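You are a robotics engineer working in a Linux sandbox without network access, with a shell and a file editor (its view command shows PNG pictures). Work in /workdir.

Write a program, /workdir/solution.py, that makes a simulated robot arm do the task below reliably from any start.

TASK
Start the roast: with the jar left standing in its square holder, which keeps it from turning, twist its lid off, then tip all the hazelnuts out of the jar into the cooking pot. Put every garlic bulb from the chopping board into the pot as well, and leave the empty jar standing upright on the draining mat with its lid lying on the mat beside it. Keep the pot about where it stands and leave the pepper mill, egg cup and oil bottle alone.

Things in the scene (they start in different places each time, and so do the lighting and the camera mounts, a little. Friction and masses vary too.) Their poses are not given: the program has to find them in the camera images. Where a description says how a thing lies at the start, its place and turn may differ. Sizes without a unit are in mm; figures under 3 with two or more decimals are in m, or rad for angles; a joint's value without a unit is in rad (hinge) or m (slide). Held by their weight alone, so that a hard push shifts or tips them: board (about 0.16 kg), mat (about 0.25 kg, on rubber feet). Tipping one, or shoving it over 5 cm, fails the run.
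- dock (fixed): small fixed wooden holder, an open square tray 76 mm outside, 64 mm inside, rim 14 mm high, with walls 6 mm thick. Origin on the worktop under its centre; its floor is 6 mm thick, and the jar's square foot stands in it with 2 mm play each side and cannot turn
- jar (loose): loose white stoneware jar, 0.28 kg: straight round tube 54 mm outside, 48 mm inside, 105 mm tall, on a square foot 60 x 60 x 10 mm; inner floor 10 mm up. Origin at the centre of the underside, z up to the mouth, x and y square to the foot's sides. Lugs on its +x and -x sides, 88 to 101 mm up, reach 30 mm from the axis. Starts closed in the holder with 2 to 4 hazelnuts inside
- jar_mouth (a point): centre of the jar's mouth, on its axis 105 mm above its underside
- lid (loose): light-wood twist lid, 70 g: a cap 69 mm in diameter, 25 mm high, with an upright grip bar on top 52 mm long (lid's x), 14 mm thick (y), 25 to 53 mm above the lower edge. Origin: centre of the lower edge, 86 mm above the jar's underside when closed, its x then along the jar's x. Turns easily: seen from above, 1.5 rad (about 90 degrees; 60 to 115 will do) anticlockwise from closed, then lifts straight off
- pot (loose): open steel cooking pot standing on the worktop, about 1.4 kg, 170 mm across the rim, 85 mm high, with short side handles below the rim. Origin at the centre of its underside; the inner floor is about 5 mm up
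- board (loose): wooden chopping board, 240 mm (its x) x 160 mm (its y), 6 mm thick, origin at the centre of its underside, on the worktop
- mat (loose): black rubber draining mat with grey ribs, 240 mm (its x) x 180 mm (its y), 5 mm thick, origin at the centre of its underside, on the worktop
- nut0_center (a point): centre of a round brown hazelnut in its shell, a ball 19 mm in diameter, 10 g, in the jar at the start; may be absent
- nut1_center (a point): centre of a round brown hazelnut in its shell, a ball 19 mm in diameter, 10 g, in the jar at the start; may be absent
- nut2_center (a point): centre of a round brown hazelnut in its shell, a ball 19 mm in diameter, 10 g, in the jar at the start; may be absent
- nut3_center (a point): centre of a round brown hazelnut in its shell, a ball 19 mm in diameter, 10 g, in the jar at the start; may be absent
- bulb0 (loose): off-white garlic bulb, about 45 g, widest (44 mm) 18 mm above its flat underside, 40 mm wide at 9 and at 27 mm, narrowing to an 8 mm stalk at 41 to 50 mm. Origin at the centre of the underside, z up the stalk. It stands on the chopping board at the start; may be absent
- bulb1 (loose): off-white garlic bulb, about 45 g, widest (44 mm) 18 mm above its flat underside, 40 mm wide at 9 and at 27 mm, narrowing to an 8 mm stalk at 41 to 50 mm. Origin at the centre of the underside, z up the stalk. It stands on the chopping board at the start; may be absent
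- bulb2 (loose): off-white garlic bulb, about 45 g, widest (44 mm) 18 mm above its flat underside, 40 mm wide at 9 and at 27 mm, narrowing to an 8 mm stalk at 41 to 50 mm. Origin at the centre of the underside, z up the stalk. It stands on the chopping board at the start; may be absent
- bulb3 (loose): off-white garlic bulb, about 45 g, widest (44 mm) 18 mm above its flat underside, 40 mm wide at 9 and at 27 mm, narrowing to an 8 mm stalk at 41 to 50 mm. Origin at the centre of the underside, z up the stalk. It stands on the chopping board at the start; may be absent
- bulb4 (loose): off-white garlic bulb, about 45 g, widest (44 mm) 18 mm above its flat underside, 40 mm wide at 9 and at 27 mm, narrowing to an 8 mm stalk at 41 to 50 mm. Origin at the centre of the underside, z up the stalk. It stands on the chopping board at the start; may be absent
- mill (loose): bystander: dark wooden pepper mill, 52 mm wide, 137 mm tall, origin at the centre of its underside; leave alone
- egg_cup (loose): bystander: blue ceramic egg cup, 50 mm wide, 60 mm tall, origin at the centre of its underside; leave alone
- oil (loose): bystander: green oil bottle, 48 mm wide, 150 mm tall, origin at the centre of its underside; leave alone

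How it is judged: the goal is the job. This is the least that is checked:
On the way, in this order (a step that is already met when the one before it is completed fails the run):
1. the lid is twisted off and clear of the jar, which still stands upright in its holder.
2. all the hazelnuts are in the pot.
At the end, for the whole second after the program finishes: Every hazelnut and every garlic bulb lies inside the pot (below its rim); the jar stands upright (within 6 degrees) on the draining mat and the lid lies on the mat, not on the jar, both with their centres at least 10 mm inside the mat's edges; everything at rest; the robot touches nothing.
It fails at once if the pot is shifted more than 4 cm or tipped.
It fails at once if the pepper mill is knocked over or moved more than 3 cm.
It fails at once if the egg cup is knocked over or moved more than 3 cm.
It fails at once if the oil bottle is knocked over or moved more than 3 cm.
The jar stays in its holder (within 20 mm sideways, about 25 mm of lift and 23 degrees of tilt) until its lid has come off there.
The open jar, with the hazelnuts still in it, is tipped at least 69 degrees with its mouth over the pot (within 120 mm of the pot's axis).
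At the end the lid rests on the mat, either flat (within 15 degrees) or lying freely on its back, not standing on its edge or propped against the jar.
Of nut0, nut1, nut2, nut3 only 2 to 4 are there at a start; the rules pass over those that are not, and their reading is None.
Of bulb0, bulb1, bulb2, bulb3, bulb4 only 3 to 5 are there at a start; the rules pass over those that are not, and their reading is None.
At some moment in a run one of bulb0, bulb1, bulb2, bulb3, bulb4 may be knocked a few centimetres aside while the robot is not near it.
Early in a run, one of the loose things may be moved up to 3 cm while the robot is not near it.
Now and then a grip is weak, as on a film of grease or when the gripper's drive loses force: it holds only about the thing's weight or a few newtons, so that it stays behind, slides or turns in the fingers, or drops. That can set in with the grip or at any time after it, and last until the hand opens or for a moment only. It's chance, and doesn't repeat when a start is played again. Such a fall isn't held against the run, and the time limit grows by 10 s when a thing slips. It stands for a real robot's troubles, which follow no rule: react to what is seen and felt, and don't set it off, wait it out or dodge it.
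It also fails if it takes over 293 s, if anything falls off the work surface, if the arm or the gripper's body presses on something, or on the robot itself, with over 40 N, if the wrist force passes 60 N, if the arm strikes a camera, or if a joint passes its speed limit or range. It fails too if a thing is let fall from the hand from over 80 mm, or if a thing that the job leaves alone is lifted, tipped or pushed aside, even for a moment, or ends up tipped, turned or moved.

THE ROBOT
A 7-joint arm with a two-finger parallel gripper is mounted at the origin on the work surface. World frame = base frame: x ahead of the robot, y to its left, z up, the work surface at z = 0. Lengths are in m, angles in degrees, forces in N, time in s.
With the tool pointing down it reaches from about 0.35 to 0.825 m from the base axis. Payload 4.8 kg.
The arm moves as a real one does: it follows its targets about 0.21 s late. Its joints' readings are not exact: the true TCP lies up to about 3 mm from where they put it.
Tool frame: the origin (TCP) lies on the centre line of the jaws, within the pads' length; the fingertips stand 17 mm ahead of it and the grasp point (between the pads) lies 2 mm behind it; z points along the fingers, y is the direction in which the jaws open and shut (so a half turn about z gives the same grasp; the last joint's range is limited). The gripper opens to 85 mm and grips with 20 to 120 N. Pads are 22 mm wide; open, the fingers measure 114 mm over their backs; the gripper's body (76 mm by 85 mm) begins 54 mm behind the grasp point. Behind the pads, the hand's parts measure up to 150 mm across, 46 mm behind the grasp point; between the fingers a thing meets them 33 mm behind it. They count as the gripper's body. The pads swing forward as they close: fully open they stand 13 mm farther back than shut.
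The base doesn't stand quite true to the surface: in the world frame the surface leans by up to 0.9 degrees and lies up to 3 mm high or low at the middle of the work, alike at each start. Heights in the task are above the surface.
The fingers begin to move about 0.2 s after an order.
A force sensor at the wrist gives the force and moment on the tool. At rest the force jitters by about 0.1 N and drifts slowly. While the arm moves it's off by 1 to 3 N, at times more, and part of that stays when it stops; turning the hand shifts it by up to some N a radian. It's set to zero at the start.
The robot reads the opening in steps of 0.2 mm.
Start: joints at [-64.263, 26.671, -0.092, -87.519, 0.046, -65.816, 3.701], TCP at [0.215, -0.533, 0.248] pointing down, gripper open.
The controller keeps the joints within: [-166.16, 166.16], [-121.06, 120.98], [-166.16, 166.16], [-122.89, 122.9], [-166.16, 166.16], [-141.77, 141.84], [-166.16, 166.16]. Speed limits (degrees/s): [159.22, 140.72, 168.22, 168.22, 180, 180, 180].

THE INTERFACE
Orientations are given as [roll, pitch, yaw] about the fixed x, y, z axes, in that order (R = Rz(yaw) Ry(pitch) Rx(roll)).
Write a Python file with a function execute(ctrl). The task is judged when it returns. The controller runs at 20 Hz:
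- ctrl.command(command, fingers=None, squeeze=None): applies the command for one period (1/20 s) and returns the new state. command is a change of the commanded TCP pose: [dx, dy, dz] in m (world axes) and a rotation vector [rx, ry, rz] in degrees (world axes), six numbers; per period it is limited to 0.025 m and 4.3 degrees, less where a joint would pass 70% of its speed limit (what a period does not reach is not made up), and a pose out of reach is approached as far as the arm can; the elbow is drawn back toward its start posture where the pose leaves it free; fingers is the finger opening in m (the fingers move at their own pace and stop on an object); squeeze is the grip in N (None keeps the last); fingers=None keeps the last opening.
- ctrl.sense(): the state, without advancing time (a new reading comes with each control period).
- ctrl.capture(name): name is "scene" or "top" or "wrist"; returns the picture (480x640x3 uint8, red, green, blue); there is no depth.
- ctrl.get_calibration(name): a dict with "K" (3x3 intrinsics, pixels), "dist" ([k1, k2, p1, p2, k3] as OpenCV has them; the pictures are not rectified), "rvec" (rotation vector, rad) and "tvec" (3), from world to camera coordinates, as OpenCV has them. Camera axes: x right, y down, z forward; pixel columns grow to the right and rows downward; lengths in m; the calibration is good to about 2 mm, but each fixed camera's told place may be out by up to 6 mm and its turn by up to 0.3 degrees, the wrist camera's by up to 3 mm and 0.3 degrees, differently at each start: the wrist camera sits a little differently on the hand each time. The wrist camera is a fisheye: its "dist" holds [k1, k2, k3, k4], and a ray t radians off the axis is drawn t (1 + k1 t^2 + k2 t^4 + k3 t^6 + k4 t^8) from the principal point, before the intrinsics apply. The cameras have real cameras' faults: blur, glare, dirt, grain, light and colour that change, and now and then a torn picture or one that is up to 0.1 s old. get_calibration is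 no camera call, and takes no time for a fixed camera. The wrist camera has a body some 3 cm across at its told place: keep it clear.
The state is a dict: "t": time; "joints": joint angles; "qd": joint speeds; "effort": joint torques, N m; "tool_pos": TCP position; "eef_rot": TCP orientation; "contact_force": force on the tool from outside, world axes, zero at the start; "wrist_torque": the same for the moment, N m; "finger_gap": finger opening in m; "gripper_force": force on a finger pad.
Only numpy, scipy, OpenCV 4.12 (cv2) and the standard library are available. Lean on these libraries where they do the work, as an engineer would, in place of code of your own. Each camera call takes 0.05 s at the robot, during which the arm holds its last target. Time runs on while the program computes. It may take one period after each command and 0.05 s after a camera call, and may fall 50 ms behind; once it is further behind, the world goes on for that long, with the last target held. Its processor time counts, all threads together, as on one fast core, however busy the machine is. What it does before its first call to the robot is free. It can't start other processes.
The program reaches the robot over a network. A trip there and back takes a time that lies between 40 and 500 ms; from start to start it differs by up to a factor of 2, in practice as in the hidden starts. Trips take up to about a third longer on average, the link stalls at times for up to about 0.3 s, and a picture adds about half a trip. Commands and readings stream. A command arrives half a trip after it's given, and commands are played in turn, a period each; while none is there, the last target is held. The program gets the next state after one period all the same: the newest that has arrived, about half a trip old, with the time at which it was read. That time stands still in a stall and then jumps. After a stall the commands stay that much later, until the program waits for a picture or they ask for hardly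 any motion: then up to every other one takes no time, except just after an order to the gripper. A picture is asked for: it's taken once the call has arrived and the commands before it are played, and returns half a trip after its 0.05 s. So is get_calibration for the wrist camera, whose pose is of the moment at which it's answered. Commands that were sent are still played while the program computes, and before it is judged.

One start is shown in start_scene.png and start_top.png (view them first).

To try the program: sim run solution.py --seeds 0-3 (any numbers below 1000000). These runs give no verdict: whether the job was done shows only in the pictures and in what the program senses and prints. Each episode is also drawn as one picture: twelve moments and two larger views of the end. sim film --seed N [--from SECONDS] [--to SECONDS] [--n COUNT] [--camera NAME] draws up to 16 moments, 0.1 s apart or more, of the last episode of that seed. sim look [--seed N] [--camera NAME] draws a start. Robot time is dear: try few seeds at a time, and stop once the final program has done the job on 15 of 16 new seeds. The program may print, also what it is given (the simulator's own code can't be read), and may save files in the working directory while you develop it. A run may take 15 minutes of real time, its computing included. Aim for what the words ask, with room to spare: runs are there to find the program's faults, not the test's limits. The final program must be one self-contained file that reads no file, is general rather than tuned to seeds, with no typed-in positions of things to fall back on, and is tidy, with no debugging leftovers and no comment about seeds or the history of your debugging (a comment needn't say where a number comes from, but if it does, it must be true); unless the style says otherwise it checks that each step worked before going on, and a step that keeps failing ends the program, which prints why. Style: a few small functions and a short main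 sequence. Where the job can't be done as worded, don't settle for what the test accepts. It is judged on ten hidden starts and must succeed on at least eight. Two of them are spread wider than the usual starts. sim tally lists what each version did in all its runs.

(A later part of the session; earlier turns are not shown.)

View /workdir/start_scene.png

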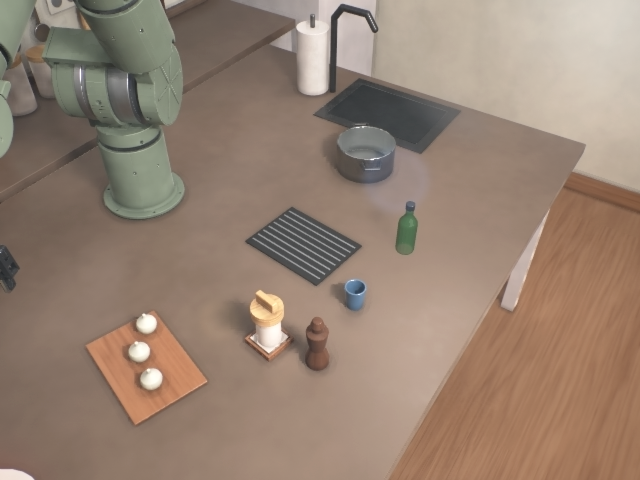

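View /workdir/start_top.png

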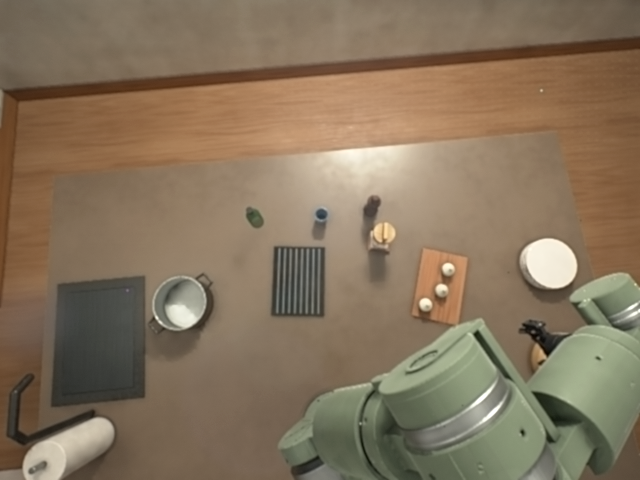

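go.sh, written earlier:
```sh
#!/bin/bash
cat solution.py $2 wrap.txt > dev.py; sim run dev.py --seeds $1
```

```bash
cd /workdir && cat -n solution.py | sed -n 1,480p
```

```bash
cd /workdir && cat -n solution.py | sed -n 480,950p
```

```bash
cd /workdir && cat go.sh wrap.txt off.py sheet.py ed.py t6.py ends.py; ls -t d | head -20
```

```text
     1	"""Start the roast: open the jar, tip its hazelnuts into the pot, add the garlic.
     2	
     3	Things are found by matching the outlines of their known shapes in the camera pictures.
     4	A place is (x, y, z) in m. A hand pose is (x, y, z, heading, tilt, roll), angles in degrees:
     5	the fingers point down, swung by `tilt` towards `heading`, and turned by `roll` about themselves.
     6	"""
     7	from collections import namedtuple
     8	from itertools import product
     9	
    10	import cv2
    11	import numpy as np
    12	from scipy.ndimage import uniform_filter1d
    13	from scipy.optimize import least_squares, minimize
    14	from scipy.spatial.transform import Rotation
    15	
    16	UP = np.array([0, 0, 1.0])
    17	TRIES = 4
    18	FIRM = 10  # N on a pad; less than this is a weak grip
    19	
    20	
    21	class Failure(Exception):
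    22	    """A step that could not be done."""
    23	
    24	
    25	def surface(x, y):
    26	    """The point of the worktop at (x, y); its lean was measured by touch."""
    27	    return np.array([x, y, -0.0028 + 0.0048 * (x - 0.5) + 0.004 * y])
    28	
    29	
    30	def bearing(point):
    31	    return np.degrees(np.arctan2(point[1], point[0]))
    32	
    33	
    34	def turn(yaw):
    35	    return Rotation.from_euler("z", yaw, degrees=True).as_matrix()
    36	
    37	
    38	def wrap(angle, low, period=180):
    39	    return (angle - low) % period + low
    40	
    41	
    42	def apart(a, b):
    43	    return np.hypot(a[0] - b[0], a[1] - b[1])
    44	
    45	
    46	# ---------------------------------------------------------------- seeing
    47	
    48	def lathe(*profile):
    49	    """Points on a round body, from (radius, height) pairs in mm."""
    50	    a = np.linspace(0, 2 * np.pi, 36, endpoint=False)
    51	    return np.vstack([np.c_[r * np.cos(a), r * np.sin(a), np.full_like(a, z)] for r, z in profile]) / 1000
    52	
    53	
    54	def box(length, width, bottom, top):
    55	    return np.array(list(product((-length / 2, length / 2), (-width / 2, width / 2), (bottom, top)))) / 1000
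    56	
    57	
    58	# A shape is a list of convex parts, each with the step in Lab colour expected on entering its outline.
    59	ANY, DARK, WHITE, STEEL = None, (-.5, 0, 0), (.3, -.5, -.4), (0, -.4, -.9)
    60	ORANGE, YELLOW, BROWN = (0, .7, .7), (.15, -.2, .9), (-.4, .5, 0)
    61	GREEN, BLUE = (-.1, -1, 0), (-.1, 0, -1)
    62	CAP = lathe((34.5, 0), (34.5, 25))
    63	LID_SEAT = 0.086 * UP
    64	SHAPES = {
    65	    "mat": [(box(240, 180, 0, 5), DARK)],
    66	    "board": [(box(240, 160, 0, 6), ORANGE)],
    67	    "pot": [(lathe((83, 85)), STEEL), (lathe((83, 85)), ANY), (lathe((80, 0), (83, 85)), ANY)],
    68	    "jar": [(CAP + LID_SEAT, YELLOW), (CAP + LID_SEAT, ANY), (lathe((40, 7)), ANY)],
    69	    "egg cup": [(lathe((20, 0), (25, 60)), BLUE)],
    70	    "oil": [(lathe((24, 0), (24, 90), (10, 125)), GREEN)],
    71	    "mill": [(lathe((26, 0), (24, 15), (21, 108), (9, 137)), BROWN), (lathe((26, 0), (18, 55)), BROWN)],
    72	}
    73	LID = [(CAP, YELLOW), (CAP, ANY)]
    74	BAR = [(box(52, 14, 25, 53), ANY), (box(52, 14, 53, 53), ANY)]
    75	DOCK = [(box(76, 76, 14, 14), ANY), (box(62, 62, 15, 15), WHITE)]
    76	JAR_BODY = np.vstack([box(60, 60, 0, 10), box(58, 24, 101, 101), lathe((27, 105))])
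    77	OPEN_JAR = [(JAR_BODY, WHITE), (JAR_BODY, ANY), (lathe((24, 10)), DARK)]
    78	HELD_JAR = [(lathe((27, 105)), ANY), (lathe((27, 105)), WHITE), (lathe((24, 105)), DARK), (lathe((24, 10)), DARK)]
    79	NUT = [(lathe((5, 1.5), (9.5, 9.5), (5, 17.5)), (-.3, .8, .3))]
    80	BULB_BODY = lathe((12, 0), (20, 9), (22, 18), (20, 27), (11, 36))
    81	BULB = [(BULB_BODY, WHITE)]
    82	BULB_IN_POT = [(BULB_BODY, ANY), (BULB_BODY, (.3, 0, .7))]
    83	
    84	Match = namedtuple("Match", "at yaw score")
    85	
    86	
    87	class View:
    88	    """A picture together with its camera's geometry."""
    89	
    90	    def __init__(self, ctrl, name, shift):
    91	        picture, cal = ctrl.capture(name), ctrl.get_calibration(name)
    92	        self.lab = cv2.cvtColor(cv2.GaussianBlur(picture, (0, 0), 0.9).astype("f4") / 255, cv2.COLOR_RGB2Lab)
    93	        self.name, self.K, self.dist = name, np.array(cal["K"], float), np.ravel(cal["dist"])
    94	        self.R = Rotation.from_rotvec(np.ravel(cal["rvec"])).as_matrix()
    95	        self.eye = -self.R.T @ (np.ravel(cal["tvec"]) - shift)
    96	
    97	    def project(self, points):
    98	        local = (np.atleast_2d(points) - self.eye) @ self.R.T
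    99	        project = cv2.fisheye.projectPoints if self.name == "wrist" else cv2.projectPoints
   100	        return project(local[None], np.zeros(3), np.zeros(3), self.K, self.dist)[0].reshape(-1, 2)
   101	
   102	    def colours(self, pixels):
   103	        return cv2.remap(self.lab, pixels.astype("f4"), None, cv2.INTER_LINEAR, borderMode=cv2.BORDER_REPLICATE)
   104	
   105	    def outline(self, points, count=48):
   106	        """Evenly spaced pixels round a convex part, and the outward normals there."""
   107	        corners = cv2.convexHull(self.project(points).astype("f4"))[:, 0]
   108	        sides = np.roll(corners, -1, axis=0) - corners
   109	        lengths = np.linalg.norm(sides, axis=1)
   110	        ends = np.cumsum(lengths)
   111	        along = (np.arange(count) + 0.5) / count * ends[-1]
   112	        i = np.searchsorted(ends, along)
   113	        tangents = sides[i] / lengths[i, None]
   114	        return corners[i] + tangents * (along - ends[i] + lengths[i])[:, None], tangents[:, ::-1] * [1, -1]
   115	
   116	
   117	def agreement(views, shape, at, rotation, shifts, step):
   118	    """How well the pictures show the shape (1 at best) at each of the places `at + shifts`."""
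   119	    total = 0
   120	    for view, (part, colour) in product(views, shape):
   121	        points = part @ rotation.T + at
   122	        centre = points.mean(axis=0)
   123	        pixels, normals = view.outline(points)
   124	        pixels = pixels + (view.project(centre + shifts) - view.project(centre))[:, None]
   125	        reach = max(1.8, 0.7 * step * view.K[0, 0] / np.linalg.norm(centre - view.eye))
   126	        change = view.colours(pixels - reach * normals) - view.colours(pixels + reach * normals)
   127	        if colour is ANY:
   128	            change = np.linalg.norm(change * np.float32([.4, 1, 1]), axis=2)
   129	        else:
   130	            change = change @ np.float32(colour)
   131	        total = total + (change / (4 + np.abs(change))).mean(axis=1)
   132	    return total / len(views) / len(shape)
   133	
   134	
   135	def grid(span, step):
   136	    across = step * np.arange(-round(span / step), round(span / step) + 1)
   137	    return np.stack(np.meshgrid(across, across, 0), axis=-1).reshape(-1, 3)
   138	
   139	
   140	def best_match(views, shape, at, yaws, shifts, step):
   141	    scores = np.array([agreement(views, shape, at, turn(yaw), shifts, step) for yaw in yaws])
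   142	    i, j = np.unravel_index(scores.argmax(), scores.shape)
   143	    return Match(at + shifts[j], yaws[i], scores[i, j])
   144	
   145	
   146	def locate(views, shape, at, span, yaws=(0.0,)):
   147	    """The best match within `span` of a place, from coarse to fine."""
   148	    for step in (0.004, 0.0015, 0.0005):
   149	        match = best_match(views, shape, at, yaws, grid(span, step), step)
   150	        at, span = match.at, 1.2 * step
   151	        if len(yaws) > 1:
   152	            yaws = match.yaw + (yaws[1] - yaws[0]) * np.linspace(-2 / 3, 2 / 3, 5)
   153	    return match
   154	
   155	
   156	def scan(views, shape, yaws=(0.0,), tile=0.1, step=0.005):
   157	    """The best match in each tile of the worktop's working area, best first."""
   158	    shifts = grid(tile / 2, step)
   159	    tiles = product(np.arange(0.3 + tile / 2, 0.95, tile), np.arange(-0.6, 0.61, tile))
   160	    return sorted((best_match(views, shape, surface(*xy), yaws, shifts, step) for xy in tiles), key=lambda m: -m.score)
   161	
   162	
   163	def peaks(views, shape, at, span, floor, spacing):
   164	    """Up to a dozen separate matches within `span` of a place that score at least `floor`, best first."""
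   165	    places, scores, step = [], [], 0.002
   166	    for offset in grid(span - 0.03, 0.06):
   167	        shifts = grid(0.03, step)
   168	        places.extend(at + offset + shifts)
   169	        scores.extend(agreement(views, shape, at + offset, np.eye(3), shifts, step))
   170	    places, scores, found = np.array(places), np.array(scores), []
   171	    while scores.max() >= floor and len(found) < 12:
   172	        found.append(Match(places[scores.argmax()], 0.0, scores.max()))
   173	        scores[np.linalg.norm(places - found[-1].at, axis=1) < spacing] = -1
   174	    return found
   175	
   176	
   177	# ---------------------------------------------------------------- reach and clearance
   178	
   179	# The arm's geometry, fitted to its joint and tool readings.
   180	LINKS = [(0, 0, .347), (0, 0, 0), (0, .1096, .4634), (0, 0, 0), (0, -.0832, .4012), (0, 0, 0), (0, -.0638, 0)]
   181	AXES = np.array([(0, 0, 1), (0, 1, 0), (0, 0, 1), (0, -1, 0), (0, 0, 1), (0, -1, 0), (0, 0, 1)], float)
   182	HAND_LENGTH = 0.3486
   183	SAFE_JOINTS = np.array([160, 115, 5, 120, 160, 135, 160])
   184	
   185	
   186	def attitude(pose):
   187	    heading, tilt, roll = pose[3:]
   188	    return Rotation.from_euler("ZYZ", [heading, -tilt, -roll], degrees=True).as_matrix() * [1, -1, -1]
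   189	
   190	
   191	def reachable(pose):
   192	    """Whether the arm takes the pose with its elbow up and every joint clear of its limits."""
   193	    goal = attitude(pose) * [-1, -1, 1]
   194	
   195	    def miss(joints):
   196	        place, rotation = np.zeros(3), np.eye(3)
   197	        for link, joint in zip(LINKS, Rotation.from_rotvec(AXES * joints[:, None], degrees=True).as_matrix()):
   198	            place, rotation = place + rotation @ link, rotation @ joint
   199	        return np.r_[place + HAND_LENGTH * rotation[:, 2] - pose[:3], 0.2 * (rotation - goal).ravel()]
   200	
   201	    last = np.clip(bearing(pose) - pose[3] + pose[5], -150, 150)
   202	    guess = [bearing(pose), 45, 0, -90, 0, -65, last]
   203	    return least_squares(miss, guess, bounds=(-SAFE_JOINTS, SAFE_JOINTS), max_nfev=25).cost < 1e-6
   204	
   205	
   206	def hand_balls(gap):
   207	    """Balls (x, y, z, radius) in the tool frame that cover the fingers, body, wrist and camera."""
   208	    half = 500 * gap
   209	    balls = [(84, -18, -125, 22), (55, -10, -130, 20)]
   210	    for side in (-1, 1):
   211	        balls += [(0, side * (half + 3), 4, 12), (0, side * (half + 6), -18, 14)]
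   212	        balls += [(0, side * (44 + 0.28 * half), -48, 19)]
   213	    for a, z in product(np.linspace(0, 2 * np.pi, 12, endpoint=False), (-58, -90, -125, -160, -200, -240, -280)):
   214	        balls.append((39 * np.cos(a), 43 * np.sin(a), z, 3))
   215	    return np.array(balls) / 1000
   216	
   217	
   218	def clearance(poses, balls, posts):
   219	    """The least distance over the poses between the balls and upright posts (x, y, top, radius)."""
   220	    centres = np.vstack([balls[:, :3] @ attitude(pose).T + pose[:3] for pose in poses])[:, None]
   221	    beside = np.linalg.norm(centres[..., :2] - posts[:, :2], axis=2) - posts[:, 3]
   222	    above = centres[..., 2] - posts[:, 2]
   223	    distance = np.hypot(beside.clip(0), above.clip(0)) + np.maximum(beside, above).clip(None, 0)
   224	    return (distance - np.tile(balls[:, 3], len(poses))[:, None]).min()
   225	
   226	
   227	def choose(options, balls, posts, what):
   228	    """From (cost in m, poses) options, the reachable poses with the best clearance for their cost."""
   229	    rated = [(min(clearance(poses, balls, posts), 0.025), cost, poses) for cost, poses in options]
   230	    for room, _, poses in sorted(rated, key=lambda r: r[1] - r[0]):
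   231	        if room > -0.004 and all(pose[4] == 0 or reachable(pose) for pose in (poses[0], poses[-1])):
   232	            return poses
   233	    raise Failure(f"there is no room for the hand to {what}")
   234	
   235	
   236	# ---------------------------------------------------------------- moving
   237	
   238	def between(start, end, share):
   239	    """Poses along a straight line, which is bent outward where it would pass close to the base."""
   240	    poses = start + np.outer(share, end - start)
   241	    least = np.interp(share, [0, 1], [min(np.hypot(*pose[:2]), 0.48) for pose in (start, end)])
   242	    poses[:, :2] *= np.maximum(1, least / np.hypot(*poses[:, :2].T))[:, None]
   243	    return poses
   244	
   245	
   246	def raised(pose, height):
   247	    return pose + np.r_[0, 0, height, 0, 0, 0]
   248	
   249	
   250	class Arm:
   251	    """Smooth motion of the hand, and its fingers."""
   252	
   253	    FAST, SLOW, GENTLE, CREEP = (0.33, 65), (0.08, 25), (0.04, 25), (0.02, 13)  # m/s, degrees/s
   254	
   255	    def __init__(self, ctrl):
   256	        self.ctrl, self.state = ctrl, ctrl.sense()
   257	        self.pose = np.r_[self.state["tool_pos"], self.state["eef_rot"][2], 0, 0]
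   258	
   259	    @property
   260	    def gap(self):
   261	        return self.state["finger_gap"]
   262	
   263	    def send(self, start, rotation, end, **fingers):
   264	        spin = Rotation.from_matrix(attitude(end) @ rotation.T).as_rotvec(degrees=True)
   265	        self.state = self.ctrl.command(np.r_[end[:3] - start[:3], spin], **fingers)
   266	
   267	    def step(self, pose, **fingers):
   268	        self.send(self.pose, attitude(self.pose), pose, **fingers)
   269	        self.pose = pose
   270	
   271	    def wait(self, seconds):
   272	        for _ in range(round(20 * seconds)):
   273	            self.step(self.pose)
   274	
   275	    def actual(self):
   276	        """The measured place and rotation of the tool."""
   277	        rotation = Rotation.from_euler("xyz", self.state["eef_rot"], degrees=True)
   278	        return np.array(self.state["tool_pos"]), rotation.as_matrix()
   279	
   280	    def move(self, *legs, until=None):
   281	        """Follow (pose, speed) legs with rounded corners; True if `until` cut the motion short."""
   282	        path = [self.pose] * 8
   283	        for pose, (speed, spin) in legs:
   284	            change = pose - path[-1]
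   285	            count = int(20 * max(np.linalg.norm(change[:3]) / speed, np.linalg.norm(change[3:]) / spin)) + 1
   286	            path.extend(between(path[-1], pose, np.arange(1, count + 1) / count))
   287	        path = np.array(path + [path[-1]] * 8)
   288	        for width in (7, 3):
   289	            path = uniform_filter1d(path, width, axis=0, mode="nearest")
   290	        for pose in path[4:-4]:
   291	            self.step(pose)
   292	            if until and until():
   293	                return True
   294	        return False
   295	
   296	    def settle(self, within=0.004):
   297	        """Wait until the arm stands still at its target, and make up for any motion that it left out."""
   298	        self.wait(0.25)
   299	        for _ in range(40):
   300	            place, rotation = self.actual()
   301	            miss = np.linalg.norm(place - self.pose[:3])
   302	            if miss < within and np.abs(self.state["qd"]).max() < 1.0:
   303	                return
   304	            self.wait(0.05)
   305	        if miss > 0.004 and np.linalg.norm(self.state["contact_force"]) < 8:
   306	            self.send(place, rotation, self.pose)
   307	            self.wait(0.6)
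   308	
   309	    def open(self, gap):
   310	        """Open the fingers and wait for them."""
   311	        for _ in range(40):
   312	            self.step(self.pose, fingers=gap)
   313	            if self.gap > gap - 0.002:
   314	                break
   315	
   316	    def grip(self, width):
   317	        """Close lightly and slowly on a thing; lift it at once, as the pads swing forward and press it down."""
   318	        for gap in [*np.linspace(self.gap, width + 0.008, 5), *np.arange(width + 0.007, width - 0.005, -0.001), 0]:
   319	            self.step(self.pose, fingers=gap, squeeze=20)
   320	
   321	    def let_go(self, opening):
   322	        self.open(opening)
   323	        self.move((raised(self.pose, 0.05), self.FAST))
   324	
   325	    def is_empty(self):
   326	        return self.gap < 0.004
   327	
   328	    def holds_firmly(self, width, play):
   329	        return abs(self.gap - width) < play and self.state["gripper_force"] > FIRM
   330	
   331	    def lower(self, pose, speed, within=0.004):
   332	        """Go down to a pose, but stop and ease off if the hand meets something."""
   333	        rest = np.array(self.state["contact_force"])
   334	        pressed = lambda: np.linalg.norm(self.state["contact_force"] - rest) > 9
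   335	        if self.move((pose, speed), until=pressed):
   336	            self.step(np.r_[self.pose[:2], max(self.actual()[0][2], self.pose[2]) + 0.002, self.pose[3:]])
   337	        self.settle(within)
   338	
   339	
   340	# ---------------------------------------------------------------- the kitchen
   341	
   342	POSTS = {  # (height, radius) of upright cylinders that cover each thing, with a margin round the bystanders
   343	    "pot": [(.085, .088), (.074, .12)], "jar": [(.105, .031), (.01, .043)],
   344	    "dock": [(.014, .05)], "lid": [(.053, .028), (.025, .036)], "bulb": [(.05, .008), (.034, .022)],
   345	    "egg cup": [(.065, .032)], "oil": [(.155, .031)], "mill": [(.142, .033)],
   346	}
   347	FOOTPRINTS = {"pot": .1, "dock": .03, "jar": .045, "lid": .04, "egg cup": .035, "oil": .035, "mill": .035}
   348	SLABS = {"mat": (.12, .09, .005), "board": (.12, .08, .006)}  # half length, half width, thickness
   349	BYSTANDERS = ["egg cup", "oil", "mill"]
   350	
   351	
   352	class Kitchen:
   353	    """The arm, the cameras and what is known of the things on the worktop."""
   354	
   355	    def __init__(self, ctrl):
   356	        self.ctrl, self.arm = ctrl, Arm(ctrl)
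   357	        self.home = self.arm.pose
   358	        self.things, self.bulbs = {}, []
   359	        self.first_views, self.bulbs_at_start = [], 0
   360	        self.former_places = []  # of bystanders that seem to have moved; the hand keeps clear of these too
   361	        self.camera_shifts = {name: np.zeros(3) for name in ("top", "scene", "wrist")}  # in camera axes
   362	
   363	    def at(self, name):
   364	        return self.things[name].at
   365	
   366	    def lies_on(self, name, at, margin=0.0):
   367	        slab = self.things[name]
   368	        return np.all(np.abs((at - slab.at) @ turn(slab.yaw))[:2] < np.array(SLABS[name][:2]) - margin)
   369	
   370	    def in_pot(self, at):
   371	        return apart(at, self.at("pot")) < 0.085
   372	
   373	    def is_open_ground(self, at):
   374	        """Whether a place is within reach and not taken up by a standing thing."""
   375	        free = all(apart(at, m.at) > FOOTPRINTS.get(name, 0) for name, m in self.things.items())
   376	        return free and 0.32 < np.hypot(*at[:2]) < 0.83
   377	
   378	    def floor(self, at):
   379	        """The point below a place on which a thing would rest."""
   380	        heights = [size[2] for name, size in SLABS.items() if self.lies_on(name, at)]
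   381	        heights += [0.005 * self.in_pot(at), 0.006 * (apart(at, self.at("dock")) < 0.012)]
   382	        return surface(*at[:2]) + max(heights) * UP
   383	
   384	    def posts(self, *ignored):
   385	        """Upright posts (x, y, top, radius) that stand for the things in the hand's way."""
   386	        items = [(name, m.at) for name, m in self.things.items()] + [("bulb", at) for at in self.bulbs]
   387	        items += self.former_places
   388	        return np.array([[*at[:2], at[2] + height, radius] for name, at in items if name not in ignored
   389	                         for height, radius in POSTS.get(name, ())])
   390	
   391	    def posts_round(self, at, *ignored):
   392	        """The posts for reaching to a place; inside the pot, a ring of them stands for its wall."""
   393	        if not self.in_pot(at):
   394	            return self.posts(*ignored)
   395	        wall = [[*self.at("pot") + turn(a) @ [0.12, 0, 0.085], 0.04] for a in range(0, 360, 8)]
   396	        return np.vstack([self.posts("pot", *ignored), wall])
   397	
   398	    def travel(self, goal, load=(), until=None):
   399	        """Go to a pose by the lowest route on which the hand and its load clear everything."""
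   400	        start, posts = self.arm.pose, self.posts()
   401	        balls = np.vstack([hand_balls(self.arm.gap), *load])
   402	        for level in np.arange(min(start[2], goal[2]), 0.32, 0.015):
   403	            first, last = (raised(pose, max(0, level - pose[2])) for pose in (start, goal))
   404	            leave, arrive = first.copy(), last.copy()
   405	            leave[4] = arrive[4] = min(start[4], goal[4], key=abs)  # slanting while turning strains the elbow
   406	            if clearance([first, last, *between(leave, arrive, np.linspace(0, 1, 25))], balls, posts) > 0.022:
   407	                break
   408	        return self.arm.move(*[(pose, Arm.FAST) for pose in (first, leave, arrive, last, goal)], until=until)
   409	
   410	    def fixed_views(self):
   411	        return [View(self.ctrl, name, self.camera_shifts[name]) for name in ("top", "scene")]
   412	
   413	    def overview(self):
   414	        """The fixed cameras' views with the arm out of their way."""
   415	        self.travel(self.home)
   416	        self.arm.settle()
   417	        return self.fixed_views()
   418	
   419	    def wrist_view(self):
   420	        self.arm.settle()
   421	        return View(self.ctrl, "wrist", self.camera_shifts["wrist"])
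   422	
   423	    def look(self, at, back=0.03, load=(), until=None):
   424	        """The wrist camera's view of a place from above; it is straight above at back = 0.084."""
   425	        heading = bearing(at)
   426	        reach = np.clip(np.hypot(*at[:2]) - back, 0.37, 0.74)
   427	        self.travel(np.r_[turn(heading) @ [reach, 0, 0.225], heading, 0, 0], load, until)
   428	        return [self.wrist_view()]
   429	
   430	    def refind(self, views, name, span):
   431	        """The best match for a thing within `span` of its known place."""
   432	        old = self.things[name]
   433	        yaws = old.yaw + np.arange(-12, 13, 4) if name in SLABS else (0.0,)
   434	        return locate(views, SHAPES[name], surface(*old.at[:2]), span, yaws)
   435	
   436	    def update(self, views, names, gain=0.1):
   437	        """Follow things that were moved: those that the unobstructed views show elsewhere, and better by `gain`."""
   438	        for name in names:
   439	            scores = [self.refind([view], name, 0.036).score for view in views]
   440	            clear = [view for view, score in zip(views, scores) if score >= 0.75 * max(scores)] or views
   441	            new, stay = self.refind(clear, name, 0.036), self.refind(clear, name, 0)
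   442	            if new.score > max(0.3, stay.score + gain):
   443	                if name in BYSTANDERS:
   444	                    self.former_places.append((name, self.at(name)))
   445	                self.things[name] = new
   446	
   447	
   448	def survey(k):
   449	    """Find every thing with the fixed cameras, and bring the two into agreement."""
   450	    views = k.fixed_views()
   451	    for name, shape in SHAPES.items():
   452	        matches = scan(views, shape, np.arange(-90, 90, 7.5), 0.2, 0.009) if name in SLABS else scan(views, shape)
   453	        k.things[name] = next(m for m in matches if all(apart(m.at, other.at) > 0.05 for other in k.things.values()))
   454	    top, scene = (np.array([k.refind([view], name, 0.016).at for name in SHAPES]) for view in views)
   455	    disagreement = np.median(top - scene, axis=0) * [1, 1, 0]
   456	    for view, share in zip(views, (-0.4, 0.6)):
   457	        view.eye = view.eye + share * disagreement
   458	        k.camera_shifts[view.name] = view.R @ (share * disagreement)
   459	    for name in SHAPES:
   460	        k.things[name] = k.refind(views, name, 0.016)
   461	        if k.things[name].score < 0.25:
   462	            raise Failure(f"the {name} is not to be seen")
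   463	    k.things["dock"] = k.things["jar"]
   464	    k.things["lid"] = k.things["jar"]._replace(at=k.at("jar") + LID_SEAT)
   465	    k.first_views = views
   466	    k.bulbs = find_bulbs(k, views, k.at("board"))
   467	    k.bulbs_at_start = len(k.bulbs)
   468	    print("Bulbs on the board:", k.bulbs_at_start)
   469	
   470	
   471	def newcomers(k, shape):
   472	    """Places on the worktop where the shape now shows, ordered by how much better than at the start."""
   473	    matches = scan(k.overview(), shape, step=0.004)[:15]
   474	    gains = [m.score - best_match(k.first_views, shape, m.at, [0.0], grid(0.004, 0.004), 0.004).score for m in matches]
   475	    return [matches[i].at for i in np.argsort(gains)[::-1]]
   476	
   477	
   478	def find_bulbs(k, views, at):
   479	    """The bulbs around a place, but for those in the pot."""
   480	    found = peaks(views, BULB, k.floor(at), 0.18 if k.lies_on("board", at) else 0.06, 0.36, 0.035)
```

```text
   480	    found = peaks(views, BULB, k.floor(at), 0.18 if k.lies_on("board", at) else 0.06, 0.36, 0.035)
   481	    return [locate(views, BULB, k.floor(m.at), 0.004).at for m in found if k.is_open_ground(m.at)]
   482	
   483	
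   484	# ---------------------------------------------------------------- the lid
   485	
   486	BAR_GRIP, BAR_WIDTH, CAP_WIDTH = 0.048, 0.014, 0.069  # BAR_GRIP: the TCP above the lid's lower edge
   487	LID_LOAD = np.array([[0, 0, 0.016, 0.046]])
   488	Lie = namedtuple("Lie", "shape yaws grip width opening tip")  # a way for the lid to lie, and how to handle it then
   489	
   490	
   491	def lid_lie(angle):
   492	    """The lid rolled by `angle` about its bar. Flat, it is taken by the bar; otherwise by the cap,
   493	    and from its edge it is tipped onto its back."""
   494	    rotation = Rotation.from_euler("x", angle, degrees=True)
   495	    cap, bar = (rotation.apply(part - 0.0125 * UP) for part in (CAP, BAR[0][0]))
   496	    lift = -min(cap[:, 2].min(), bar[:, 2].min())
   497	    shape = [(cap + lift * UP, YELLOW), (cap + lift * UP, ANY)]
   498	    if angle == 0:
   499	        return Lie(shape, (0.0,), BAR_GRIP, BAR_WIDTH, 0.045, 0)
   500	    return Lie(shape, (0.0,) if angle == 180 else np.arange(0, 360, 15.0), lift, CAP_WIDTH, 0.085, max(0, 135 - angle))
   501	
   502	
   503	LIES = [lid_lie(angle) for angle in (0, 90, 135, 180)]
   504	FLAT = LIES[0]
   505	
   506	
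   507	def bar_yaw(views, lid_at):
   508	    return locate(views, BAR, lid_at, 0, np.arange(-90, 90, 3.0)).yaw
   509	
   510	
   511	def sight_lid(k, untouched):
   512	    """The lid, if it is on the jar. Seen from two opposite sides, so that the camera's offset cancels."""
   513	    dock = k.at("dock")
   514	    seats = [surface(*dock[:2]) + LID_SEAT + rise * UP for rise in ((0,) if untouched else (0, 0.01, 0.02))]
   515	    for sides in [(-90, 90), (135, -45)] if untouched else [(-90, 90)]:
   516	        views = []
   517	        for side in sides:
   518	            k.travel(np.r_[dock[:2], 0.21, bearing(dock) + side, 0, 0])
   519	            views.append(k.wrist_view())
   520	        pairs = [[locate([view], LID, seat, 0.024) for view in views] for seat in seats]
   521	        first, second = max(pairs, key=lambda pair: pair[0].score + pair[1].score)
   522	        offset = (second.at - first.at) / 2
   523	        if np.linalg.norm(offset) < 0.01 and min(first.score, second.score) > 0.3:
   524	            break
   525	    else:
   526	        return None
   527	    views[0].eye, views[1].eye, at = views[0].eye + offset, views[1].eye - offset, first.at + offset
   528	    lid = Match(at, bar_yaw(views, at), first.score)
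   529	    if untouched:
   530	        k.camera_shifts["wrist"] = views[0].R @ offset
   531	        square = locate(views, DOCK, surface(*at[:2]), 0.004, lid.yaw + np.arange(-45, 45, 3.0))
   532	        k.things["jar"] = k.things["dock"] = square._replace(at=surface(*at[:2]))
   533	    return lid
   534	
   535	
   536	def twist_off_lid(k, lid):
   537	    """Turn the lid by its bar to a quarter turn from closed and lift it; False if the grip fails."""
   538	    arm = k.arm
   539	    twist = 88 - wrap(lid.yaw - k.things["dock"].yaw, -45)
   540	    grip = np.r_[lid.at + BAR_GRIP * UP, wrap(lid.yaw, bearing(lid.at) - 90 - twist / 2), 0, 0]
   541	    arm.step(arm.pose, fingers=FLAT.opening)
   542	    arm.move((raised(grip, 0.035), Arm.FAST))
   543	    arm.settle()
   544	    arm.lower(grip, Arm.SLOW, within=0.001)
   545	    unloaded = arm.state["contact_force"][2]
   546	    arm.grip(BAR_WIDTH)
   547	    arm.move((arm.pose + [0, 0, 0.001, twist, 0, 0], Arm.SLOW))
   548	    arm.settle()
   549	    turned = arm.pose
   550	    if arm.holds_firmly(BAR_WIDTH, 0.003):
   551	        arm.move((raised(turned, 0.006), Arm.CREEP))
   552	        arm.settle()
   553	        if unloaded - arm.state["contact_force"][2] < 2.3:  # more than this is the jar coming along
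   554	            arm.move((raised(turned, 0.03), Arm.GENTLE), (raised(turned, 0.05), Arm.SLOW))
   555	            arm.settle()
   556	            return not arm.is_empty()
   557	        arm.lower(turned, Arm.CREEP)
   558	    return False
   559	
   560	
   561	def spot_lid(k, at):
   562	    """The lid (its yaw being the heading to take it at) and how it lies, if it is near this place."""
   563	    views = k.look(at)
   564	    rough = [m.at for m in peaks(views, LID, k.floor(at), 0.12, 0, 0.04) if apart(m.at, k.at("dock")) > 0.03][:2]
   565	    fits = [(locate(views, lie.shape, k.floor(near), 0.016, lie.yaws), lie) for near, lie in product(rough, LIES)]
   566	    lid, lie = max(fits, key=lambda fit: fit[0].score)
   567	    if lid.score < 0.44:
   568	        return None
   569	    return lid._replace(yaw=bar_yaw(views, lid.at) if lie is FLAT else lid.yaw + 90), lie
   570	
   571	
   572	def find_loose_lid(k, last_known):
   573	    """Look for the lid where it was let go, then all over the worktop, then in the pot."""
   574	    found = spot_lid(k, last_known)
   575	    if found:
   576	        return found
   577	    for at in newcomers(k, LID)[:2] + [k.at("pot")]:
   578	        found = spot_lid(k, at)
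   579	        if found:
   580	            return found
   581	    raise Failure("the lid is not to be found")
   582	
   583	
   584	def pick_up_lid(k, lid, lie):
   585	    """Take the lid from where it fell; False if the grip fails."""
   586	    arm = k.arm
   587	    askew = (0,) if lie is FLAT else (0, -15, 15, -30, 30)
   588	    options = [(2e-4 * abs(a), [np.r_[lid.at + lie.grip * UP, lid.yaw + a + half_turns, 0, 0]])
   589	               for a, half_turns in product(askew, range(-540, 361, 180))
   590	               if abs(lid.yaw + a + half_turns - bearing(lid.at)) < 140]
   591	    [grip] = choose(options, hand_balls(lie.opening), k.posts_round(lid.at), "take the lid")
   592	    arm.step(arm.pose, fingers=lie.opening)
   593	    k.travel(raised(grip, 0.08))
   594	    arm.settle()
   595	    arm.lower(grip, Arm.SLOW)
   596	    arm.grip(lie.width)
   597	    arm.move((raised(grip, 0.05), Arm.SLOW))
   598	    arm.settle()
   599	    return not arm.is_empty()
   600	
   601	
   602	def lay_lid(k, lie, tilt):
   603	    """Lay the lid that is in the hand at one end of the mat, unless it is lost on the way."""
   604	    arm = k.arm
   605	    k.update(k.fixed_views(), ["mat", "pot", *BYSTANDERS])
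   606	    mat = k.things["mat"]
   607	    spots = [mat.at + turn(mat.yaw) @ [x, 0, 0.008 + lie.grip] for x in (-0.06, 0.06)]
   608	    options = [(0.05 * abs(np.hypot(*spot[:2]) - 0.43) + 2e-5 * abs(side), [np.r_[spot, bearing(spot) + side, tilt, 0]])
   609	               for spot, side in product(spots, range(-90, 91, 30))]
   610	    [pose] = choose(options, np.vstack([hand_balls(lie.opening), LID_LOAD]), k.posts(), "lay the lid down")
   611	    if not k.travel(raised(pose, 0.028), LID_LOAD, until=arm.is_empty):
   612	        arm.settle()
   613	        arm.lower(pose, Arm.CREEP)
   614	
   615	
   616	def open_jar(k):
   617	    """Twist the lid off and lay it on the mat, taking it up again wherever it slips."""
   618	    arm, last_known, laid = k.arm, k.at("jar"), False
   619	    for attempt in range(TRIES + 1):
   620	        lid, lie = None, FLAT
   621	        if not laid and apart(last_known, k.at("dock")) < 0.18:
   622	            lid = sight_lid(k, untouched=attempt == 0)
   623	        k.things.pop("lid", None)
   624	        if lid:
   625	            held = twist_off_lid(k, lid)
   626	        else:
   627	            lid, lie = find_loose_lid(k, last_known)
   628	            if k.lies_on("mat", lid.at, 0.03) and not lie.tip:
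   629	                k.things["lid"] = lid
   630	                print("The lid lies on the mat.")
   631	                return
   632	            held = pick_up_lid(k, lid, lie)
   633	        if held:
   634	            lay_lid(k, lie, lie.tip * np.sign(np.cos(np.radians(arm.pose[3] - lid.yaw))))
   635	        laid, last_known = held and not arm.is_empty(), arm.actual()[0]
   636	        if not laid:
   637	            print("The lid slipped.")
   638	        arm.let_go(lie.opening)
   639	    raise Failure("the lid could not be brought to the mat")
   640	
   641	
   642	# ---------------------------------------------------------------- the jar
   643	
   644	JAR_GRIP, JAR_WIDTH, JAR_HEIGHT = 0.061, 0.054, 0.105  # JAR_GRIP: the TCP above its underside, below the lugs
   645	Hold = namedtuple("Hold", "mouth tilt")  # the jar's mouth in the tool frame; the tilt that holds it upright
   646	
   647	
   648	def slant(heading, tilt, roll=0.0):
   649	    return attitude([0, 0, 0, heading, tilt, roll])
   650	
   651	
   652	def jar_point(hold, height):
   653	    """A point on the jar's axis, in the tool frame."""
   654	    return hold.mouth + (height - JAR_HEIGHT) * slant(0, hold.tilt)[2]
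   655	
   656	
   657	def jar_load(hold):
   658	    return np.array([[*jar_point(hold, height), 0.042] for height in (0.025, 0.055, 0.085)])
   659	
   660	
   661	def backed_off(pose):
   662	    return raised(pose, 0.02) - np.r_[0.02 * attitude(pose)[:, 2], 0, 0, 0]
   663	
   664	
   665	def find_jar(k):
   666	    """Find the open jar standing where it was let go, or else anywhere; returns the view into it."""
   667	    last_known = k.at("jar")
   668	    for _ in range(2):
   669	        views = k.look(last_known, back=0.084)
   670	        jar = locate(views, OPEN_JAR, k.floor(last_known), 0.04, np.arange(0, 180, 15.0))
   671	        if jar.score > 0.36:
   672	            docked = apart(jar.at, k.at("dock")) < 0.006
   673	            k.things["jar"] = k.things["jar"]._replace(at=k.floor(k.at("dock") if docked else jar.at))
   674	            return views
   675	        last_known = newcomers(k, OPEN_JAR)[0]
   676	    raise Failure("the jar is not to be seen standing upright")
   677	
   678	
   679	def measure_hold(k, hold):
   680	    """How the jar is seen to sit in the hand, and whether that is clearly not as `hold` has it."""
   681	    view, (place, rotation) = k.wrist_view(), k.arm.actual()
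   682	
   683	    def scores(guess, shifts=np.zeros((1, 3))):
   684	        at, upright = place + rotation @ jar_point(guess, 0), rotation @ slant(0, guess.tilt).T
   685	        return agreement([view], HELD_JAR, at, upright, shifts @ rotation.T, 0.001)
   686	
   687	    def refine(guesses, shifts=grid(0.006, 0.0015)):
   688	        rough = np.array([scores(guess, shifts) for guess in guesses])
   689	        i, j = np.unravel_index(rough.argmax(), rough.shape)
   690	        start = np.r_[guesses[i].mouth + shifts[j], guesses[i].tilt]
   691	        steps = {"initial_simplex": np.vstack([start, start + np.diag([0.001, 0.001, 0.002, 2])]), "maxfev": 90}
   692	        best = minimize(lambda x: -scores(Hold(x[:3], x[3]))[0], start, method="Nelder-Mead", options=steps)
   693	        return -best.fun, Hold(best.x[:3], best.x[3])
   694	
   695	    score, seen = refine([Hold(jar_point(hold, JAR_HEIGHT + slide), hold.tilt + swing)
   696	                          for slide, swing in product(np.arange(-0.009, 0.007, 0.003), (-4, 0, 4))])
   697	    if score < 0.28:
   698	        score, seen = refine([Hold(out * slant(0, tilt)[2], tilt)
   699	                              for out, tilt in product(np.arange(0.012, 0.07, 0.006), range(-60, 86, 6))])
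   700	    if score < max(0.27, scores(hold)[0] + 0.03):
   701	        return hold, False
   702	    return seen, np.linalg.norm(seen.mouth - hold.mouth) > 0.005 and score > scores(hold)[0] + 0.12
   703	
   704	
   705	def jar_grip(k):
   706	    """A grip from the side with a slanting hand, which leaves the jar's mouth free for pouring.
   707	    Where there is no room for that, a grip from above, which will do for carrying it."""
   708	    jar, options = k.things["jar"], []
   709	    for tilt, side in product((50, 42, 35), range(55, 140, 5)):
   710	        heading = bearing(jar.at) + side
   711	        off_lugs = abs(wrap(heading - jar.yaw - 90, -90))  # over the pads, the lugs catch a sliding jar
   712	        grip = np.r_[jar.at + JAR_GRIP * UP - 0.002 * slant(heading, tilt)[:, 2], heading, tilt, 0]
   713	        options.append((3e-4 * (50 - tilt) + 1.5e-4 * off_lugs, [grip]))
   714	    options += [(0.035, [np.r_[jar.at + 0.08 * UP, bearing(jar.at) + side, 0, 0]]) for side in range(-90, 91, 15)]
   715	    return choose(options, hand_balls(0.085), k.posts_round(jar.at, "jar", "dock"), "take the jar")[0]
   716	
   717	
   718	def grasp_jar(k):
   719	    """Grip and lift the jar; returns how it sits in the hand, or None if it stays behind."""
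   720	    arm, jar, grip = k.arm, k.things["jar"], jar_grip(k)
   721	    arm.step(arm.pose, fingers=0.085)
   722	    k.travel(raised(backed_off(grip), 0.09))
   723	    arm.move((backed_off(grip), Arm.FAST))
   724	    arm.settle()
   725	    arm.lower(grip, Arm.SLOW, within=0.001)
   726	    before, _ = measure_hold(k, Hold((jar.at + JAR_HEIGHT * UP - grip[:3]) @ attitude(grip), grip[4]))
   727	    arm.grip(JAR_WIDTH)
   728	    arm.move((raised(arm.pose, 0.007), Arm.CREEP))
   729	    hold, _ = measure_hold(k, before)
   730	    slide = (before.mouth - hold.mouth) @ slant(0, grip[4])[2]
   731	    if slide > 0.0045 or not arm.holds_firmly(JAR_WIDTH, 0.009):
   732	        return None
   733	    arm.move((raised(arm.pose, 0.021), Arm.GENTLE))
   734	    arm.step(arm.pose, fingers=0, squeeze=60)
   735	    arm.wait(0.3)
   736	    return hold
   737	
   738	
   739	def pouring_poses(pot, hold, heading, lift):
   740	    """Roll the hand about its fingers, which swings the jar over while its mouth stays above the pot."""
   741	    poses = []
   742	    for roll in (0, 40, 80, 100, 120, 140, 160):
   743	        angles = heading, np.interp(roll, [0, 100], [hold.tilt, 116 - hold.tilt]), roll
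   744	        axis = slant(*angles) @ slant(0, hold.tilt)[2]
   745	        hang = max(JAR_HEIGHT * axis[2] + 0.042 * np.hypot(*axis[:2]), 0.032)
   746	        target = pot + (0.102 + lift + hang) * UP - 0.03 * axis * [1, 1, 0]
   747	        poses.append(np.r_[target - slant(*angles) @ hold.mouth, angles])
   748	    return poses
   749	
   750	
   751	def pouring_plan(k, hold):
   752	    pot = k.at("pot")
   753	    options = [(0.4 * lift + 1e-4 * abs(side - 90), pouring_poses(pot, hold, bearing(pot) + side, lift))
   754	               for side, lift in product(range(50, 140, 10), (0, 0.012, 0.025, 0.04))]
   755	    return choose(options, hand_balls(JAR_WIDTH), k.posts(), "tip the jar")
   756	
   757	
   758	def pour(k, hold):
   759	    """Tip the jar over the pot and right it again; False if the grip gives way."""
   760	    arm, poses, gap = k.arm, pouring_plan(k, hold), k.arm.gap
   761	    slipping = lambda: not arm.holds_firmly(gap, 0.003)
   762	    if k.travel(poses[0], jar_load(hold), until=slipping) or measure_hold(k, hold)[1]:
   763	        return False
   764	    cut_short = arm.move(*[(pose, (0.1, 50 if pose[5] < 90 else 22)) for pose in poses[1:]], until=slipping)
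   765	    if not cut_short:
   766	        arm.wait(1.0)
   767	    arm.move(*[(pose, Arm.FAST) for pose in poses[::-1] if pose[5] < arm.pose[5]])
   768	    return not cut_short
   769	
   770	
   771	def standing_pose(k, hold):
   772	    """The hand's pose that has the jar upright just above a free part of the mat."""
   773	    mat, options = k.things["mat"], []
   774	    for x, y, side in product(np.linspace(-0.075, 0.075, 7), (-0.04, 0, 0.04), range(60, 135, 15)):
   775	        spot = mat.at + turn(mat.yaw) @ [x, y, 0.008]
   776	        angles = bearing(spot) + side, hold.tilt, 0
   777	        cost = 0.03 * np.hypot(x, 2 * y) + 5e-5 * abs(side - 90)
   778	        options.append((cost, [np.r_[spot - slant(*angles) @ jar_point(hold, 0), angles]]))
   779	    return choose(options, np.vstack([hand_balls(0.085), jar_load(hold)]), k.posts(), "stand the jar on the mat")[0]
   780	
   781	
   782	def stand_jar(k, hold):
   783	    """Stand the jar on the mat, allowing for any slip; returns how it last sat in the hand."""
   784	    arm = k.arm
   785	    for _ in range(TRIES):
   786	        pose = standing_pose(k, hold)
   787	        if k.travel(raised(pose, 0.025), jar_load(hold), until=arm.is_empty):
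   788	            return hold
   789	        arm.settle()
   790	        hold, slipped = measure_hold(k, hold)
   791	        if not slipped:
   792	            break
   793	    arm.step(arm.pose, fingers=0, squeeze=20)
   794	    arm.lower(pose, Arm.CREEP)
   795	    return hold
   796	
   797	
   798	def count_nuts(views, at, radius):
   799	    return sum(apart(m.at, at) < radius for m in peaks(views, NUT, at, radius + 0.02, 0.38, 0.015))
   800	
   801	
   802	def carry_jar(k, pour_first):
   803	    """Bring the jar to the mat, by way of the pot if asked; True if it was tipped without a slip."""
   804	    arm, poured = k.arm, False
   805	    hold = grasp_jar(k)
   806	    jar, heading = k.things.pop("jar"), arm.pose[3]
   807	    if hold and pour_first and hold.tilt > 25:
   808	        tipped = pour(k, hold)
   809	        hold, slipped = measure_hold(k, hold)
   810	        poured = tipped and not slipped
   811	    if hold:
   812	        hold = stand_jar(k, hold)
   813	        at = arm.pose[:3] + attitude(arm.pose) @ jar_point(hold, 0)
   814	        jar = Match(k.floor(at), jar.yaw + arm.pose[3] - heading, jar.score)
   815	    arm.open(0.085)
   816	    arm.move((backed_off(arm.pose), Arm.SLOW), (raised(backed_off(arm.pose), 0.09), Arm.FAST))
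   817	    k.things["jar"] = jar
   818	    return poured
   819	
   820	
   821	def empty_jar(k):
   822	    """Tip the hazelnuts into the pot and stand the jar on the mat, gripping it anew after a slip."""
   823	    find_jar(k)
   824	    views = k.fixed_views()
   825	    k.update(views, ["mat", "pot", *BYSTANDERS])
   826	    k.bulbs += find_bulbs(k, views, k.at("board"))
   827	    empty = False
   828	    for _ in range(TRIES):
   829	        poured = carry_jar(k, pour_first=not empty)
   830	        views = find_jar(k)
   831	        empty = empty or (poured and count_nuts(views, k.at("jar") + 0.01 * UP, 0.018) == 0)
   832	        if empty and k.lies_on("mat", k.at("jar"), 0.02):
   833	            views = k.look(k.at("pot"))
   834	            k.update(views, ["pot"], gain=0)
   835	            nuts = count_nuts(views, k.floor(k.at("pot")), 0.075)
   836	            print("The empty jar stands on the mat. Hazelnuts made out in the pot:", nuts)
   837	            return
   838	        print("The jar is not yet empty and on the mat: taking it again.")
   839	    raise Failure("the jar could not be emptied and stood on the mat")
   840	
   841	
   842	# ---------------------------------------------------------------- the garlic
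   843	
   844	BULB_GRIP, BULB_WIDTH, BULB_OPENING = 0.022, 0.042, 0.068  # BULB_GRIP: the TCP above the bulb's underside
   845	BULB_LOAD = np.array([[0, 0, 0.01, 0.026]])
   846	
   847	
   848	def take_bulb(k):
   849	    """Grip the bulb that stands freest and lift it."""
   850	    arm, posts = k.arm, k.posts()
   851	    bulb = max(k.bulbs, key=lambda at: min(apart(at, post) - post[3] for post in posts if apart(at, post) > 0))
   852	    k.bulbs = [other for other in k.bulbs if other is not bulb]
   853	    options = [(3e-5 * abs(side) + 6e-4 * tilt, [np.r_[bulb + BULB_GRIP * UP, bearing(bulb) + side, tilt, 0]])
   854	               for side, tilt in product(range(-135, 136, 15), (0, 20))]
   855	    [grip] = choose(options, hand_balls(BULB_OPENING), k.posts(), "take a bulb")
   856	    k.travel(raised(grip, 0.055))
   857	    arm.settle()
   858	    arm.lower(grip, Arm.SLOW)
   859	    arm.grip(BULB_WIDTH)
   860	    arm.move((raised(grip, 0.012), Arm.SLOW), (raised(grip, 0.05), Arm.FAST))
   861	    arm.settle()
   862	
   863	
   864	def bulbs_in_pot(k, load=(), until=None):
   865	    floor = k.floor(k.at("pot"))
   866	    views = k.look(floor, 0.06, load, until)
   867	    return [m.at for m in peaks(views, BULB_IN_POT, floor, 0.09, 0.33, 0.036) if apart(m.at, floor) < 0.064]
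   868	
   869	
   870	def free_spot(k, taken):
   871	    """The outward direction and the place of a spot on the pot's floor that lies clear of the taken ones."""
   872	    floor = k.floor(k.at("pot"))
   873	    spots = [(bearing(floor) + a, floor + turn(bearing(floor) + a) @ [r, 0, 0])
   874	             for r, a in product((0.042, 0.02, 0), range(0, 360, 15))]
   875	    return max(spots, key=lambda spot: min([0.06] + [apart(spot[1], at) for at in taken]))
   876	
   877	
   878	def drop_bulb(k, first):
   879	    """Let the bulb go low over a free part of the pot's floor; False if it slipped before."""
   880	    arm = k.arm
   881	    outward, spot = free_spot(k, [] if first else bulbs_in_pot(k, BULB_LOAD, arm.is_empty))
   882	    headings = [h for h in outward + 180 * np.arange(-3, 2) if abs(h - bearing(spot)) < 135]
   883	    options = [(2e-5 * abs(h - arm.pose[3]), [np.r_[spot + 0.067 * UP, h, 0, 0]]) for h in headings]
   884	    [pose] = choose(options, hand_balls(0.056), k.posts("pot"), "reach into the pot")
   885	    if k.travel(raised(pose, 0.065), BULB_LOAD, until=arm.is_empty):
   886	        return False
   887	    arm.settle()
   888	    if arm.is_empty():
   889	        return False
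   890	    arm.lower(pose, Arm.SLOW)
   891	    arm.let_go(0.056)
   892	    return True
   893	
   894	
   895	def stray_bulbs(k, some_missing):
   896	    """Places anywhere on the worktop where the fixed cameras seem to show a bulb."""
   897	    matches = [m for m in scan(k.overview(), BULB, step=0.004) if k.is_open_ground(m.at)]
   898	    return [m.at for m in matches[:3] if m.score > (0.33 if some_missing else 0.5)]
   899	
   900	
   901	def add_garlic(k):
   902	    """Move bulbs to the pot until none is seen on the board or anywhere else."""
   903	    placed, slips, places, searched = 0, 0, [k.at("board")], False
   904	    while places:
   905	        k.arm.step(k.arm.pose, fingers=BULB_OPENING)
   906	        views = k.look(places[0])
   907	        if k.lies_on("board", places[0]):
   908	            k.update(views, ["board"])
   909	        k.bulbs = find_bulbs(k, views, places[0])
   910	        if k.bulbs:
   911	            take_bulb(k)
   912	            searched = False
   913	            if drop_bulb(k, first=placed == 0):
   914	                placed += 1
   915	            else:
   916	                slips += 1
   917	                print("A bulb slipped.")
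   918	            if slips > TRIES or placed > 5:
   919	                raise Failure("the garlic could not be brought to the pot")
   920	        else:
   921	            places.pop(0)
   922	        if not places and not searched:
   923	            places, searched = stray_bulbs(k, placed < k.bulbs_at_start), True
   924	    print(f"Bulbs put in the pot: {placed}; made out in it: {len(bulbs_in_pot(k))}")
   925	
   926	
   927	def execute(ctrl):
   928	    cv2.setNumThreads(1)
   929	    k = Kitchen(ctrl)
   930	    try:
   931	        survey(k)
   932	        open_jar(k)
   933	        empty_jar(k)
   934	        add_garlic(k)
   935	    except Failure as failure:
   936	        print("Stopped:", failure)
```

```text
#!/bin/bash
cat solution.py $2 wrap.txt > dev.py; sim run dev.py --seeds $1

# ---- development recorder
import pickle as _pk, time as _tm, traceback as _tb
_execute = execute
class _Rec:
    def __init__(s, c): s.c=c; s.log=[]; s.pics=[]
    def sense(s): return s.c.sense()
    def command(s, cmd, **k):
        r=s.c.command(cmd, **k); s.log.append(dict(r, cmd=np.array(cmd), **k)); return r
    def capture(s, n):
        im=s.c.capture(n); s.pics.append([n, cv2.imencode('.png',im)[1] if 0 else im, None, s.c.sense()]); return im
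    def get_calibration(s, n):
        c=s.c.get_calibration(n); s.pics[-1][2]=c; return c
def execute(ctrl):
    r=_Rec(ctrl); name='/workdir/d/r%d_%d.pkl'%(_tm.time()*1000,int(abs(ctrl.get_calibration('top')['tvec'][0])*1e7)%10000); print('REC',name); np.set_printoptions(precision=4,suppress=True,linewidth=200)
    try: _execute(r)
    except Exception: print(_tb.format_exc())
    finally: _pk.dump((r.log,r.pics),open(name,'wb'))
import pickle,numpy as np,cv2,time
from solution import *
np.set_printoptions(precision=3,suppress=True,linewidth=200)
class PC:
    def __init__(s,p): s.p=p
    def capture(s,n): return s.p[1]
    def get_calibration(s,n): return s.p[2]
def V(p): return View(PC(p),p[0],np.zeros(3))
def tool(p): return p[3]['tool_pos'],Rotation.from_euler('xyz',p[3]['eef_rot'],degrees=True).as_matrix()
import pickle,sys,cv2,numpy as np
log,pics=pickle.load(open(sys.argv[1],'rb'))
idx=[int(a) for a in sys.argv[2:]] or [i for i,p in enumerate(pics) if p[0]=='wrist']
ims=[]
for i in idx:
    im=pics[i][1][...,::-1].copy(); cv2.putText(im,f"{i} t={pics[i][3]['t']:.1f}",(5,25),0,.8,(0,255,255),2); ims.append(im if len(idx)<=6 else cv2.resize(im,(400,300),interpolation=cv2.INTER_AREA))
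n=2 if len(idx)<=6 else 4
while len(ims)%n: ims.append(0*ims[0])
cv2.imwrite('m.png',np.vstack([np.hstack(ims[i:i+n]) for i in range(0,len(ims),n)]))
class Ed:
    def __init__(s,f='solution.py'): s.f=f; s.s=open(f).read()
    def rep(s,a,b,n=1):
        assert s.s.count(a)>=1,a
        assert n==0 or s.s.count(a)==n,(s.s.count(a),a)
        s.s=s.s.replace(a,b)
    def cut(s,a,z,b):
        i=s.s.index(a); j=s.s.index(z,i+1); s.s=s.s[:i]+b+s.s[j:]
    def save(s): open(s.f,'w').write(s.s)
from off import *
import glob
BODY=np.vstack([box(60,60,0,10),lathe((27,105)),box(58,24,101,101)])
NEW=[(BODY,WHITE),(BODY,ANY),(lathe((24,10)),DARK)]
for f in sorted(glob.glob('d/r*.pkl')):
    log,pics=pickle.load(open(f,'rb'))
    for i,p in enumerate(pics):
        if p[0]!='wrist' or abs(p[3]['eef_rot'][1])>5 or p[3]['t']<35 or p[3]['tool_pos'][2]<.2: continue
        pos,R=tool(p); c=surface(*(pos+R[:,0]*.084)[:2])+.005*UP; v=[V(p)]
        o=locate(v,OPEN_JAR,c,.04); n=locate(v,NEW,c,.04,np.arange(0,180,15.))
        print(f[-12:-4],i,'old %.2f new %.2f'%(o.score,n.score),((n.at-c)[:2]*1e3).round(),((n.at-o.at)[:2]*1e3).round()) if (n.score>.3 or o.score>.25) else None
import sys,cv2,numpy as np
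ims=[]
for f in sys.argv[1:]:
    a=cv2.imread(f)[675:]; im=np.hstack([a[0:300,140:500],cv2.resize(a[:,600:][90:330,60:520],(575,300),interpolation=cv2.INTER_CUBIC)])
    cv2.putText(im,f.split('_')[-1][:-4],(5,30),0,1,(0,255,255),2); ims.append(im)
if len(ims)%2: ims.append(0*ims[0])
cv2.imwrite('e.png',np.vstack([np.hstack(ims[i:i+2]) for i in range(0,len(ims),2)]))
r1799226781591_5557.pkl
r1799226781667_6192.pkl
r1799226781665_9989.pkl
r1799225415765_1587.pkl
r1799224669905_6758.pkl
r1799224301055_7056.pkl
r1799224301064_1821.pkl
r1799224301056_450.pkl
r1799224301127_6968.pkl
r1799223969267_7056.pkl
r1799223969220_1821.pkl
r1799223969262_6968.pkl
r1799223259722_1978.pkl
r1799223259722_1821.pkl
r1799223259713_6968.pkl
r1799223259718_7056.pkl
r1799222720263.pkl
r1799222258684.pkl
r1799222258619.pkl
r1799222258621.pkl
```

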